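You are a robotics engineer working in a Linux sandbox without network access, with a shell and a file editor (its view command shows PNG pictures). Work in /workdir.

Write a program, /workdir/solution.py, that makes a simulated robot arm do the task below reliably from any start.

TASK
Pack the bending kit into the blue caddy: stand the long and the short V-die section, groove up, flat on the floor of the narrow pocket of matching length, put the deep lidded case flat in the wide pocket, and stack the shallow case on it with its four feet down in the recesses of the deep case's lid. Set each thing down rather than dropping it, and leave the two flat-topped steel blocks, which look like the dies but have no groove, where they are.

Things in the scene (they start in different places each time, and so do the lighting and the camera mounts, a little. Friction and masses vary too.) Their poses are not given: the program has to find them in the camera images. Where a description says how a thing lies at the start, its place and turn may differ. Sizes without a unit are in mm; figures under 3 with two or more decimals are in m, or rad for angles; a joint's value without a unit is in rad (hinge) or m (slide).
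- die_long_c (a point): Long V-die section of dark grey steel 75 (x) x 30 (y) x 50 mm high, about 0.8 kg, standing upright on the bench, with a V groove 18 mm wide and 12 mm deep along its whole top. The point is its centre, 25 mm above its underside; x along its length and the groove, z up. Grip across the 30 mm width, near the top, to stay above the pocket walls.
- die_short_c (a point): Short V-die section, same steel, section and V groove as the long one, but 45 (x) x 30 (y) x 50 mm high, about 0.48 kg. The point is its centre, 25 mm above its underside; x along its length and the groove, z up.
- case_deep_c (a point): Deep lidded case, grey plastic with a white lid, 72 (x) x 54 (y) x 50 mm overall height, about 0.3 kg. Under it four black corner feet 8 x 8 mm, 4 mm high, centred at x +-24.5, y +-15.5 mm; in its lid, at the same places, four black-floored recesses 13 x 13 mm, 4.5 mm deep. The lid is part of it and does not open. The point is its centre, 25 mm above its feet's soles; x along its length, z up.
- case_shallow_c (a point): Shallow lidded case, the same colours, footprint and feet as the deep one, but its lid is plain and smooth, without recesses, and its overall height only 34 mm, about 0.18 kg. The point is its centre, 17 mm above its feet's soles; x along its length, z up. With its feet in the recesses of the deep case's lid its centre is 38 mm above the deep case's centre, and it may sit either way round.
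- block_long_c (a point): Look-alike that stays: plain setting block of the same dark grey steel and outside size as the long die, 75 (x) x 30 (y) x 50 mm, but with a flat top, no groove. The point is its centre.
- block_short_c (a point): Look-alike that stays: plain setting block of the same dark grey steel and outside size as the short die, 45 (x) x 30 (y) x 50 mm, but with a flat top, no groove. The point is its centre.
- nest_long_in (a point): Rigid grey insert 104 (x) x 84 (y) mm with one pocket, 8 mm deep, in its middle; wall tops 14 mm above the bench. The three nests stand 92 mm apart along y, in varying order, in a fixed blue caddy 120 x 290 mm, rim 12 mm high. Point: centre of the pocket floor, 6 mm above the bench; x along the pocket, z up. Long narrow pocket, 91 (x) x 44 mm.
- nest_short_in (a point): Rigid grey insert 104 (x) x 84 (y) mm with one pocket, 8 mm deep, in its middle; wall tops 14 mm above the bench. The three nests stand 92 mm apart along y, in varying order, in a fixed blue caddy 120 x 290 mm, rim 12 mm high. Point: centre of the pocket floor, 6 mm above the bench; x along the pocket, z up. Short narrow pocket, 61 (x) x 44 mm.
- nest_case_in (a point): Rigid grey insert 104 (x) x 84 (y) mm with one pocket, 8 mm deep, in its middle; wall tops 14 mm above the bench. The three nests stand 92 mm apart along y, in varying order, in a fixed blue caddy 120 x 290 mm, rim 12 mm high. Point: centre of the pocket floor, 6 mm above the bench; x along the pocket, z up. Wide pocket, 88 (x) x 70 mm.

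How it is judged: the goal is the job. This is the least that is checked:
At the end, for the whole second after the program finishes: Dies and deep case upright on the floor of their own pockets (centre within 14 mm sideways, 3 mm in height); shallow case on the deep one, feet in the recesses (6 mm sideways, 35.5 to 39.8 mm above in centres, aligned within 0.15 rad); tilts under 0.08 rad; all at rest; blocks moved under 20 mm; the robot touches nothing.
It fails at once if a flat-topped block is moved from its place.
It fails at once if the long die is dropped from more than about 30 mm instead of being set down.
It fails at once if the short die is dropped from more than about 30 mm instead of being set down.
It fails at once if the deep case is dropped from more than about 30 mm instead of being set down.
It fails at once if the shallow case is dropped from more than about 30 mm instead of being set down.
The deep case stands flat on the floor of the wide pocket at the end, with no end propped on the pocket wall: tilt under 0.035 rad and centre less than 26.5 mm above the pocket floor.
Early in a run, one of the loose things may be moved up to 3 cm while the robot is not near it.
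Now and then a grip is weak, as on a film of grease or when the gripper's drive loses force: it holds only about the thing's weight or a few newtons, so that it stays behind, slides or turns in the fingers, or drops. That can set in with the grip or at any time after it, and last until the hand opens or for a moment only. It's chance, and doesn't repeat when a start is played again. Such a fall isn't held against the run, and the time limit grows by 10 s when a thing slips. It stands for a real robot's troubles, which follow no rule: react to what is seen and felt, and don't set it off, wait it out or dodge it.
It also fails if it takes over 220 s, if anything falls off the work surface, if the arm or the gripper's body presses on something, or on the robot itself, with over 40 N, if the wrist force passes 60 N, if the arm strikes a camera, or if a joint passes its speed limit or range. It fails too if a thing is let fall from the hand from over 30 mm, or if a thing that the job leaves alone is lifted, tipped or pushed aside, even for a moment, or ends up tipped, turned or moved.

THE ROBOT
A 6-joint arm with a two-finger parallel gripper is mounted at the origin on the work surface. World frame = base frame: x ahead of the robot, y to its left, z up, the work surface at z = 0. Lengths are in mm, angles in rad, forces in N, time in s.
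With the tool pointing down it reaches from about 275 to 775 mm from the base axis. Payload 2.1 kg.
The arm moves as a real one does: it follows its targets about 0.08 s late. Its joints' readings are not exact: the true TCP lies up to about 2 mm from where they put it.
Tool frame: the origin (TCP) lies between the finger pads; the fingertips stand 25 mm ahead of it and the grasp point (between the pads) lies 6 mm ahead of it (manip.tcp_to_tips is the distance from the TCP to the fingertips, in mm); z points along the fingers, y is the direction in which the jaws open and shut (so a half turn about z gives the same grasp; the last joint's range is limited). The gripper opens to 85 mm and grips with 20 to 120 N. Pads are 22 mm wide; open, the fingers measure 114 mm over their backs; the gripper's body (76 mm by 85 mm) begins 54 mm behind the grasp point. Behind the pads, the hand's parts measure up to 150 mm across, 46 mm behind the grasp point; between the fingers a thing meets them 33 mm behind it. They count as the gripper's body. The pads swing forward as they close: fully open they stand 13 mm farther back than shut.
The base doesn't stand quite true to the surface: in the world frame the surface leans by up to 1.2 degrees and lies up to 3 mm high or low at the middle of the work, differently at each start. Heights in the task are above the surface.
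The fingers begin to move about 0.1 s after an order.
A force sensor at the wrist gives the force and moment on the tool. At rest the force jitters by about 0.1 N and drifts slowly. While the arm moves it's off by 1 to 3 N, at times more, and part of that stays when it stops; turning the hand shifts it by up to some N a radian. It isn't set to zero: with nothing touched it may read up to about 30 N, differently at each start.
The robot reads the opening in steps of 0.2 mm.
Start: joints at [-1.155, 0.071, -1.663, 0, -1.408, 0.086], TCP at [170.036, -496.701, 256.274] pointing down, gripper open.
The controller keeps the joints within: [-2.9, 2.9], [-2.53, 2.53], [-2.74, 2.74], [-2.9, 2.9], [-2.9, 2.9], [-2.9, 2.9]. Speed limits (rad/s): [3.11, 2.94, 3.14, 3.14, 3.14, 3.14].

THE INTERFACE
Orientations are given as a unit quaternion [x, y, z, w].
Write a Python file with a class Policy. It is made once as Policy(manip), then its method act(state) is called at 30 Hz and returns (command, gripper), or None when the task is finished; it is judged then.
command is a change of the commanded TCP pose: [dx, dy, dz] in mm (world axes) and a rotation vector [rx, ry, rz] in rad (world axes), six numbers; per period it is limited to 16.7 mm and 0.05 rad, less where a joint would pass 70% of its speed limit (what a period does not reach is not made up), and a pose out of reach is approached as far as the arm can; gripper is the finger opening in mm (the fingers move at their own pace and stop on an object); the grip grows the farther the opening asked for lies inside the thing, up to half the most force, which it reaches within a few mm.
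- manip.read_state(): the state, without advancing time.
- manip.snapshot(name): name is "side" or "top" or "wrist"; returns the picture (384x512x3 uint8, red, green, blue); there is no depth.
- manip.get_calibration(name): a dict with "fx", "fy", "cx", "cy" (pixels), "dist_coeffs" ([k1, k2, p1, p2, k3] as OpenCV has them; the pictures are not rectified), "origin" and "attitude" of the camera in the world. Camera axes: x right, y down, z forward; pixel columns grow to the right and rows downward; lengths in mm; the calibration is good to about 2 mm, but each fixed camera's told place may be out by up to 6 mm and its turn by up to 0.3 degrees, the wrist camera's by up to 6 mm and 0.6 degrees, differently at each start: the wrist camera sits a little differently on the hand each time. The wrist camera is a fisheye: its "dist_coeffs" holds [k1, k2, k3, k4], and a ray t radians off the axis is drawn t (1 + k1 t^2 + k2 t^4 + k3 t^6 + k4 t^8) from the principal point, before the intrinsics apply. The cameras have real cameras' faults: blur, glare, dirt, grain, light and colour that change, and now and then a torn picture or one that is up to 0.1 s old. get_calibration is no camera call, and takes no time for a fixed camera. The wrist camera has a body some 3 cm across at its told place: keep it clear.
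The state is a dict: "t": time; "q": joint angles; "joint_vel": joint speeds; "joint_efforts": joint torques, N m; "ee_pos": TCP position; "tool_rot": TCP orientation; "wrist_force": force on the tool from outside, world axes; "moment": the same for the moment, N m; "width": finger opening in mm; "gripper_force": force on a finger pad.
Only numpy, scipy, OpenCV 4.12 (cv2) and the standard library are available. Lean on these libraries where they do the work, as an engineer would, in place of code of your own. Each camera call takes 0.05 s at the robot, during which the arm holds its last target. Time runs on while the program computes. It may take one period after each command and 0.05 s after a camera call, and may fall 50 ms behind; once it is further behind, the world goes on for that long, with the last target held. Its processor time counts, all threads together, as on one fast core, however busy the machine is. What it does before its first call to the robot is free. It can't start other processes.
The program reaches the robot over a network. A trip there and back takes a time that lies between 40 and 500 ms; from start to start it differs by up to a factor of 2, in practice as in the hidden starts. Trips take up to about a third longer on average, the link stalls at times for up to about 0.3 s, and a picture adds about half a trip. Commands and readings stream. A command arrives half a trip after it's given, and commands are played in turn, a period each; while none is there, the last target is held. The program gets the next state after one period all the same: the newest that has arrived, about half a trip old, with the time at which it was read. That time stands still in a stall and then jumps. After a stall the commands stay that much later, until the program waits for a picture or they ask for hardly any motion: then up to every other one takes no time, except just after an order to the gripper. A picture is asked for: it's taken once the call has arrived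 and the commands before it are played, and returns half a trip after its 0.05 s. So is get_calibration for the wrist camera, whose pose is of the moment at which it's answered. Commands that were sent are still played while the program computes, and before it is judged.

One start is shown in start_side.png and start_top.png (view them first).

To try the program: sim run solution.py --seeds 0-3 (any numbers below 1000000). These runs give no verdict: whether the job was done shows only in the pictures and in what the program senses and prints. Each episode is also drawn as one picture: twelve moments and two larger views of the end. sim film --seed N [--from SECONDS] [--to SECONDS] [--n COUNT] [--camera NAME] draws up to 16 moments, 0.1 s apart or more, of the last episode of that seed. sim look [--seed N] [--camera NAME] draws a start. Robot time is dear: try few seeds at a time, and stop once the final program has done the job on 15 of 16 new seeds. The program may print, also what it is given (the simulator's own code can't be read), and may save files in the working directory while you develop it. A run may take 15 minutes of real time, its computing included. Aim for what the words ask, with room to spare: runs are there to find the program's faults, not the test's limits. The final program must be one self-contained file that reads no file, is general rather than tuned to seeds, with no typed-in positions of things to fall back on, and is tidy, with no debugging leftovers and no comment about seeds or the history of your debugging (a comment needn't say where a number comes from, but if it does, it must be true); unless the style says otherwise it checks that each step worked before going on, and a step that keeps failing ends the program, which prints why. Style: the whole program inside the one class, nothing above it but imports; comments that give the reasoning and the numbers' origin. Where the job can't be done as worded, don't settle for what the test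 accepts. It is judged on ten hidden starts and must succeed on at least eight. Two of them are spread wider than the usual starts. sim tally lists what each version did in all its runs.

View /workdir/start_side.png

View /workdir/start_top.png

```bash
cd /workdir; ls -la; sim --help; sim run --help; sim look --help; sim film --help; nproc; python3 -c "import matplotlib; print(1)"
```

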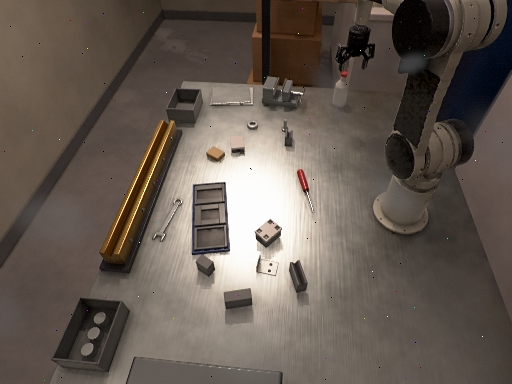

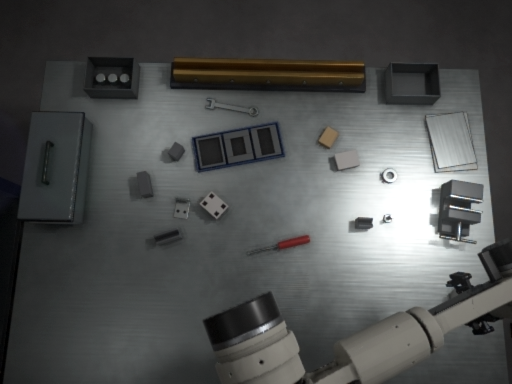

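```text
total 460
drwxr-xr-x  3 agent agent   4096 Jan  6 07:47 .
drwxr-xr-x 23 root  root    4096 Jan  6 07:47 ..
drwxr-xr-x  2 agent agent   4096 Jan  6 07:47 pics
-rw-r--r--  1 agent agent 249481 Jan  1  1970 start_side.png
-rw-r--r--  1 agent agent 208849 Jan  1  1970 start_top.png
usage: sim [-h] {run,look,film,tally} ...

positional arguments:
  {run,look,film,tally}

options:
  -h, --help            show this help message and exit
usage: sim run [-h] [--seeds SEEDS] [--film] program

positional arguments:
  program

options:
  -h, --help     show this help message and exit
  --seeds SEEDS
  --film
usage: sim look [-h] [--seed SEED] [--camera CAMERA]

options:
  -h, --help       show this help message and exit
  --seed SEED
  --camera CAMERA
usage: sim film [-h] [--seed SEED] [--from START] [--to STOP] [--n N]
                [--camera CAMERA]

options:
  -h, --help       show this help message and exit
  --seed SEED
  --from START
  --to STOP
  --n N
  --camera CAMERA
4
Traceback (most recent call last):
  File "<string>", line 1, in <module>
    import matplotlib; print(1)
    ^^^^^^^^^^^^^^^^^
ModuleNotFoundError: No module named 'matplotlib'
```

```bash
cd /workdir; for s in 1 2 3 4 5 6; do sim look --seed $s --camera top; done; sim look --seed 1 --camera wrist; ls pics; python3 -c "import cv2,scipy,numpy,sys;print(cv2.__version__,scipy.__version__,numpy.__version__,sys.version)"; sim tally
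```

```text
picture: /workdir/pics/look_1.png
picture: /workdir/pics/look_2.png
picture: /workdir/pics/look_3.png
picture: /workdir/pics/look_4.png
picture: /workdir/pics/look_5.png
picture: /workdir/pics/look_6.png
picture: /workdir/pics/look_7.png
look_1.png
look_2.png
look_3.png
look_4.png
look_5.png
look_6.png
look_7.png
4.12.0 1.16.1 2.3.5 3.13.15 (main, Aug  5 2026, 12:25:43) [GCC 15.3.0]
no runs yet
```

```bash
cd /workdir; python3 -c "
import cv2,numpy as np
ims=[cv2.imread(f'pics/look_{i}.png') for i in range(1,8)]
print([i.shape for i in ims])
cv2.imwrite('pics/m.png',np.vstack([np.hstack(ims[0:3]),np.hstack(ims[3:6])]))"
```

View /workdir/pics/m.png

View /workdir/pics/look_7.png

```text
[(384, 512, 3), (384, 512, 3), (384, 512, 3), (384, 512, 3), (384, 512, 3), (384, 512, 3), (384, 512, 3)]
```

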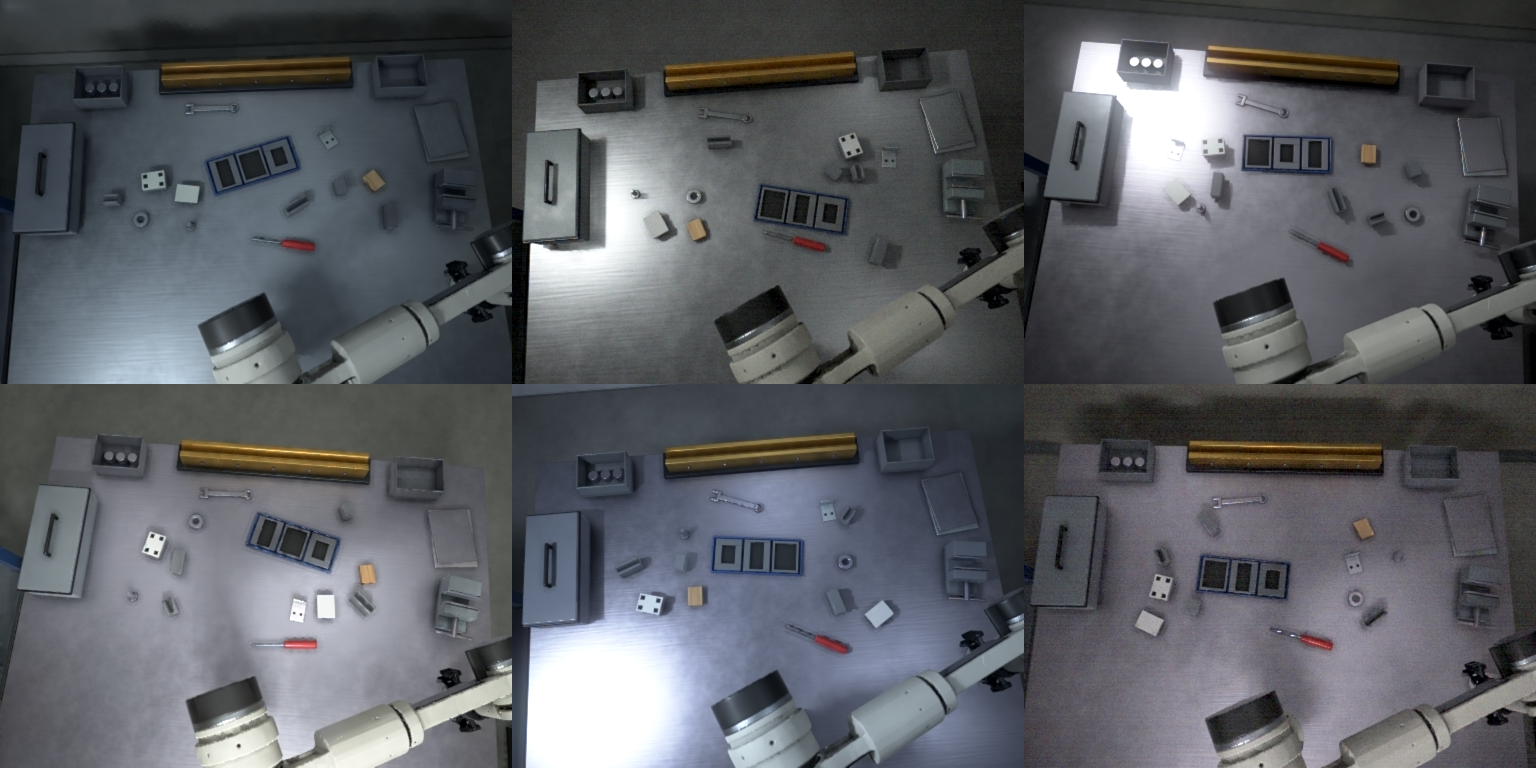

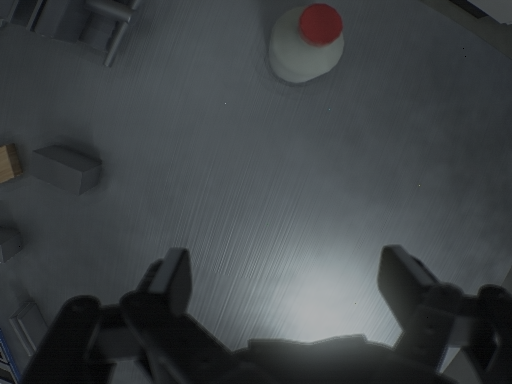

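```bash
mkdir -p /workdir/dev /workdir/data; cd /workdir; cat > dev/probe.py <<'E'
import numpy as np, pickle, time, os
from scipy.spatial.transform import Rotation as R
class Policy:
    def __init__(s, m):
        s.m=m; s.g=s.run()
        print([a for a in dir(m) if not a.startswith('_')], m.tcp_to_tips)
    def act(s, st):
        s.st=st
        return next(s.g,None)
    def move(s,p,rot,v=300):
        p=np.array(p,float); d=p-s.p; r=(rot*s.r.inv()).as_rotvec()
        n=int(30*1.5*max(np.linalg.norm(d)/v,np.linalg.norm(r)/1.0))+3
        u=np.linspace(0,1,n+1); u=u*u*(3-2*u)
        for k in np.diff(u):
            yield (np.r_[d*k,r*k],85)
        s.p=p;s.r=rot
        for i in range(25):
            s.log.append(dict(s.st)); yield (np.zeros(6),85)
    def run(s):
        m=s.m; st=s.st; print(st); s.log=[]
        s.p=np.array(st['ee_pos']); s.r=R.from_quat(st['tool_rot'])
        print(s.r.as_matrix())
        D=[]
        for n in ['top','side','wrist']:
            t=m.read_state()['t'];c=m.get_calibration(n); t1=m.read_state()['t'];im=m.snapshot(n); print(n,c,t,t1,m.read_state()['t']); D.append((n,im,c,m.read_state()))
        print('cam in tool',s.r.inv().apply(np.array(c['origin'])-s.p),(s.r.inv()*R.from_quat(c['attitude'])).as_matrix())
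        r0=s.r
        for (x,y,z,a) in [(430,-300,200,1.24),(430,-150,200,1.24),(430,0,200,1.24),(430,150,200,1.24),(430,300,200,1.24),(450,200,120,1.24),(450,0,120,1.24),(450,-200,120,1.24)]:
            yield from s.move((x,y,z),R.from_rotvec([0,0,a])*r0)
            im=m.snapshot('wrist');c=m.get_calibration('wrist');st=m.read_state();D.append(('wrist',im,c,st))
            r=R.from_quat(st['tool_rot'])
            print(st['t'],np.round(st['q'],2),st['ee_pos'],st['wrist_force'],r.inv().apply(np.array(c['origin'])-st['ee_pos']),(r.inv()*R.from_quat(c['attitude'])).as_rotvec())
        pickle.dump((D,s.log),open('/workdir/data/probe.pkl','wb'))
E
sim run dev/probe.py --seeds 1
```

```text
seed 1: ran (29.38 s)
  peaks (forces smoothed over 0.04 s; joint_speed as a share of its limit): {'wrist_N': 1.25, 'joint_speed': 0.2}
  printed:
    ['Unreachable', 'get_calibration', 'read_state', 'snapshot', 'tcp_to_tips'] 25.0
    {'t': 0.0, 'q': array([-1.15450678e+00,  7.06313241e-02, -1.66333323e+00,  6.37863002e-05,
           -1.40770873e+00,  8.65015203e-02]), 'joint_vel': array([-6.16629928e-05, -6.10327028e-05, -4.66001052e-05, -3.01861474e-04,
            3.80929920e-04,  2.06920881e-04]), 'joint_efforts': array([ 3.62023091e-01, -2.77261881e+01,  2.39990275e+01, -7.48030701e-01,
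            1.74108317e-02,  4.11872514e-03]), 'ee_pos': array([ 170.04311809, -496.67898305,  256.23771247]), 'tool_rot': array([ 8.13582411e-01, -5.81449617e-01, -1.86845964e-05, -4.76080246e-05]), 'wrist_force': array([  2.76653246, -17.40019692,  -7.92351252]), 'moment': array([0.05662334, 0.00103037, 0.03943608]), 'gripper_force': 0.0, 'width': 85.45899999999999}
    [[ 3.23832685e-01 -9.46114365e-01  2.49604173e-05]
     [-9.46114361e-01 -3.23832681e-01  9.91944058e-05]
     [-8.57662534e-05 -5.57378000e-05 -9.99999995e-01]]
    top {'fx': 429.77600000000007, 'fy': 429.77600000000007, 'cx': 255.5, 'cy': 191.5, 'dist_coeffs': array([0., 0., 0., 0., 0.]), 'origin': array([ 197.17854586,    4.46212002, 1359.07565448]), 'attitude': array([-0.68976406,  0.71624612, -0.07383475,  0.07593063])} 0.0 0.0 0.5083
    side {'fx': 345.12, 'fy': 344.74666666666667, 'cx': 263.21733333333333, 'cy': 191.98, 'dist_coeffs': array([-5.457e-02,  6.415e-02,  2.800e-04, -1.000e-05, -2.073e-02]), 'origin': array([415.6341905 , 749.01603791, 927.52993673]), 'attitude': array([-0.04372991,  0.93705408, -0.34613023,  0.01453322])} 0.5083 0.5083 1.3583
    wrist {'fx': 335.44000000000005, 'fy': 335.20000000000005, 'cx': 255.5, 'cy': 191.5, 'dist_coeffs': array([-0.012,  0.   ,  0.   ,  0.   ]), 'origin': array([ 208.76511142, -554.1619305 ,  374.05890275]), 'attitude': array([-0.1627407 ,  0.97721557,  0.13439903, -0.02240747])} 1.3583 1.8083 2.5667
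    cam in tool [  66.9147841   -18.02714426 -117.82592513] [[ 2.70464297e-04 -9.62892730e-01 -2.69884266e-01]
     [ 9.99999958e-01  2.32026393e-04  1.74325680e-04]
     [-1.05236657e-04 -2.69884301e-01  9.62892752e-01]]
    6.6 [-0.52  0.1  -1.74  0.   -1.3  -0.52] [ 429.94025869 -300.11022816  200.10627853] [  3.0517914  -16.37012727  -7.63280739] [  66.91004316  -18.02563522 -117.79073267] [-0.2146635  -0.21442782  1.55987758]
    9.65 [-0.24 -0.1  -1.94 -0.   -1.3  -0.23] [ 429.93432046 -150.04890772  199.89730915] [  2.94794722 -16.7556689   -7.7909197 ] [  66.91002753  -18.02867113 -117.79068572] [-0.21466103 -0.2144374   1.55987488]
    12.575 [ 0.11 -0.17 -2.01  0.   -1.3   0.11] [ 4.29988122e+02 -6.99312368e-03  2.00041050e+02] [  3.03341545 -17.11977385  -7.95438772] [  66.90878349  -18.02714845 -117.79112652] [-0.21466425 -0.21442984  1.5598704 ]
    15.6083 [ 0.43 -0.1  -1.94  0.   -1.3   0.44] [430.16941652 149.46528849 200.05049143] [  3.00756607 -16.4860286   -7.89861959] [  66.91019805  -18.02800993 -117.79091032] [-0.21466087 -0.21442517  1.55986798]
    18.4917 [ 0.7   0.1  -1.74  0.   -1.3   0.7 ] [430.0307384  300.0242624  200.50415898] [  2.87401799 -16.45703203  -7.61496612] [  66.90804995  -18.02810093 -117.7913433 ] [-0.21466066 -0.21443328  1.5598671 ]
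    21.225 [ 0.51  0.1  -1.92 -0.   -1.13  0.51] [449.84230149 200.36034118 120.04092526] [  2.90269456 -17.11292697  -8.25313084] [  66.90802861  -18.02622725 -117.79104566] [-0.21466514 -0.2144351   1.55987528]
    24.525 [ 0.1  -0.02 -2.04  0.   -1.12  0.1 ] [ 4.49951149e+02 -1.79516120e-02  1.19969206e+02] [  3.33304542 -16.54969802  -8.12800649] [  66.9115026   -18.02534139 -117.79459278] [-0.21465805 -0.21442541  1.55987875]
    27.8667 [-0.33  0.1  -1.92  0.   -1.13 -0.33] [ 450.19331223 -199.59267337  120.06935473] [  2.88966248 -16.91338336  -8.29907015] [  66.90797279  -18.02412624 -117.79072396] [-0.21466561 -0.21443474  1.55987785]
seed 1 drawn, picture: /workdir/pics/film_1_1.png
1 run
```

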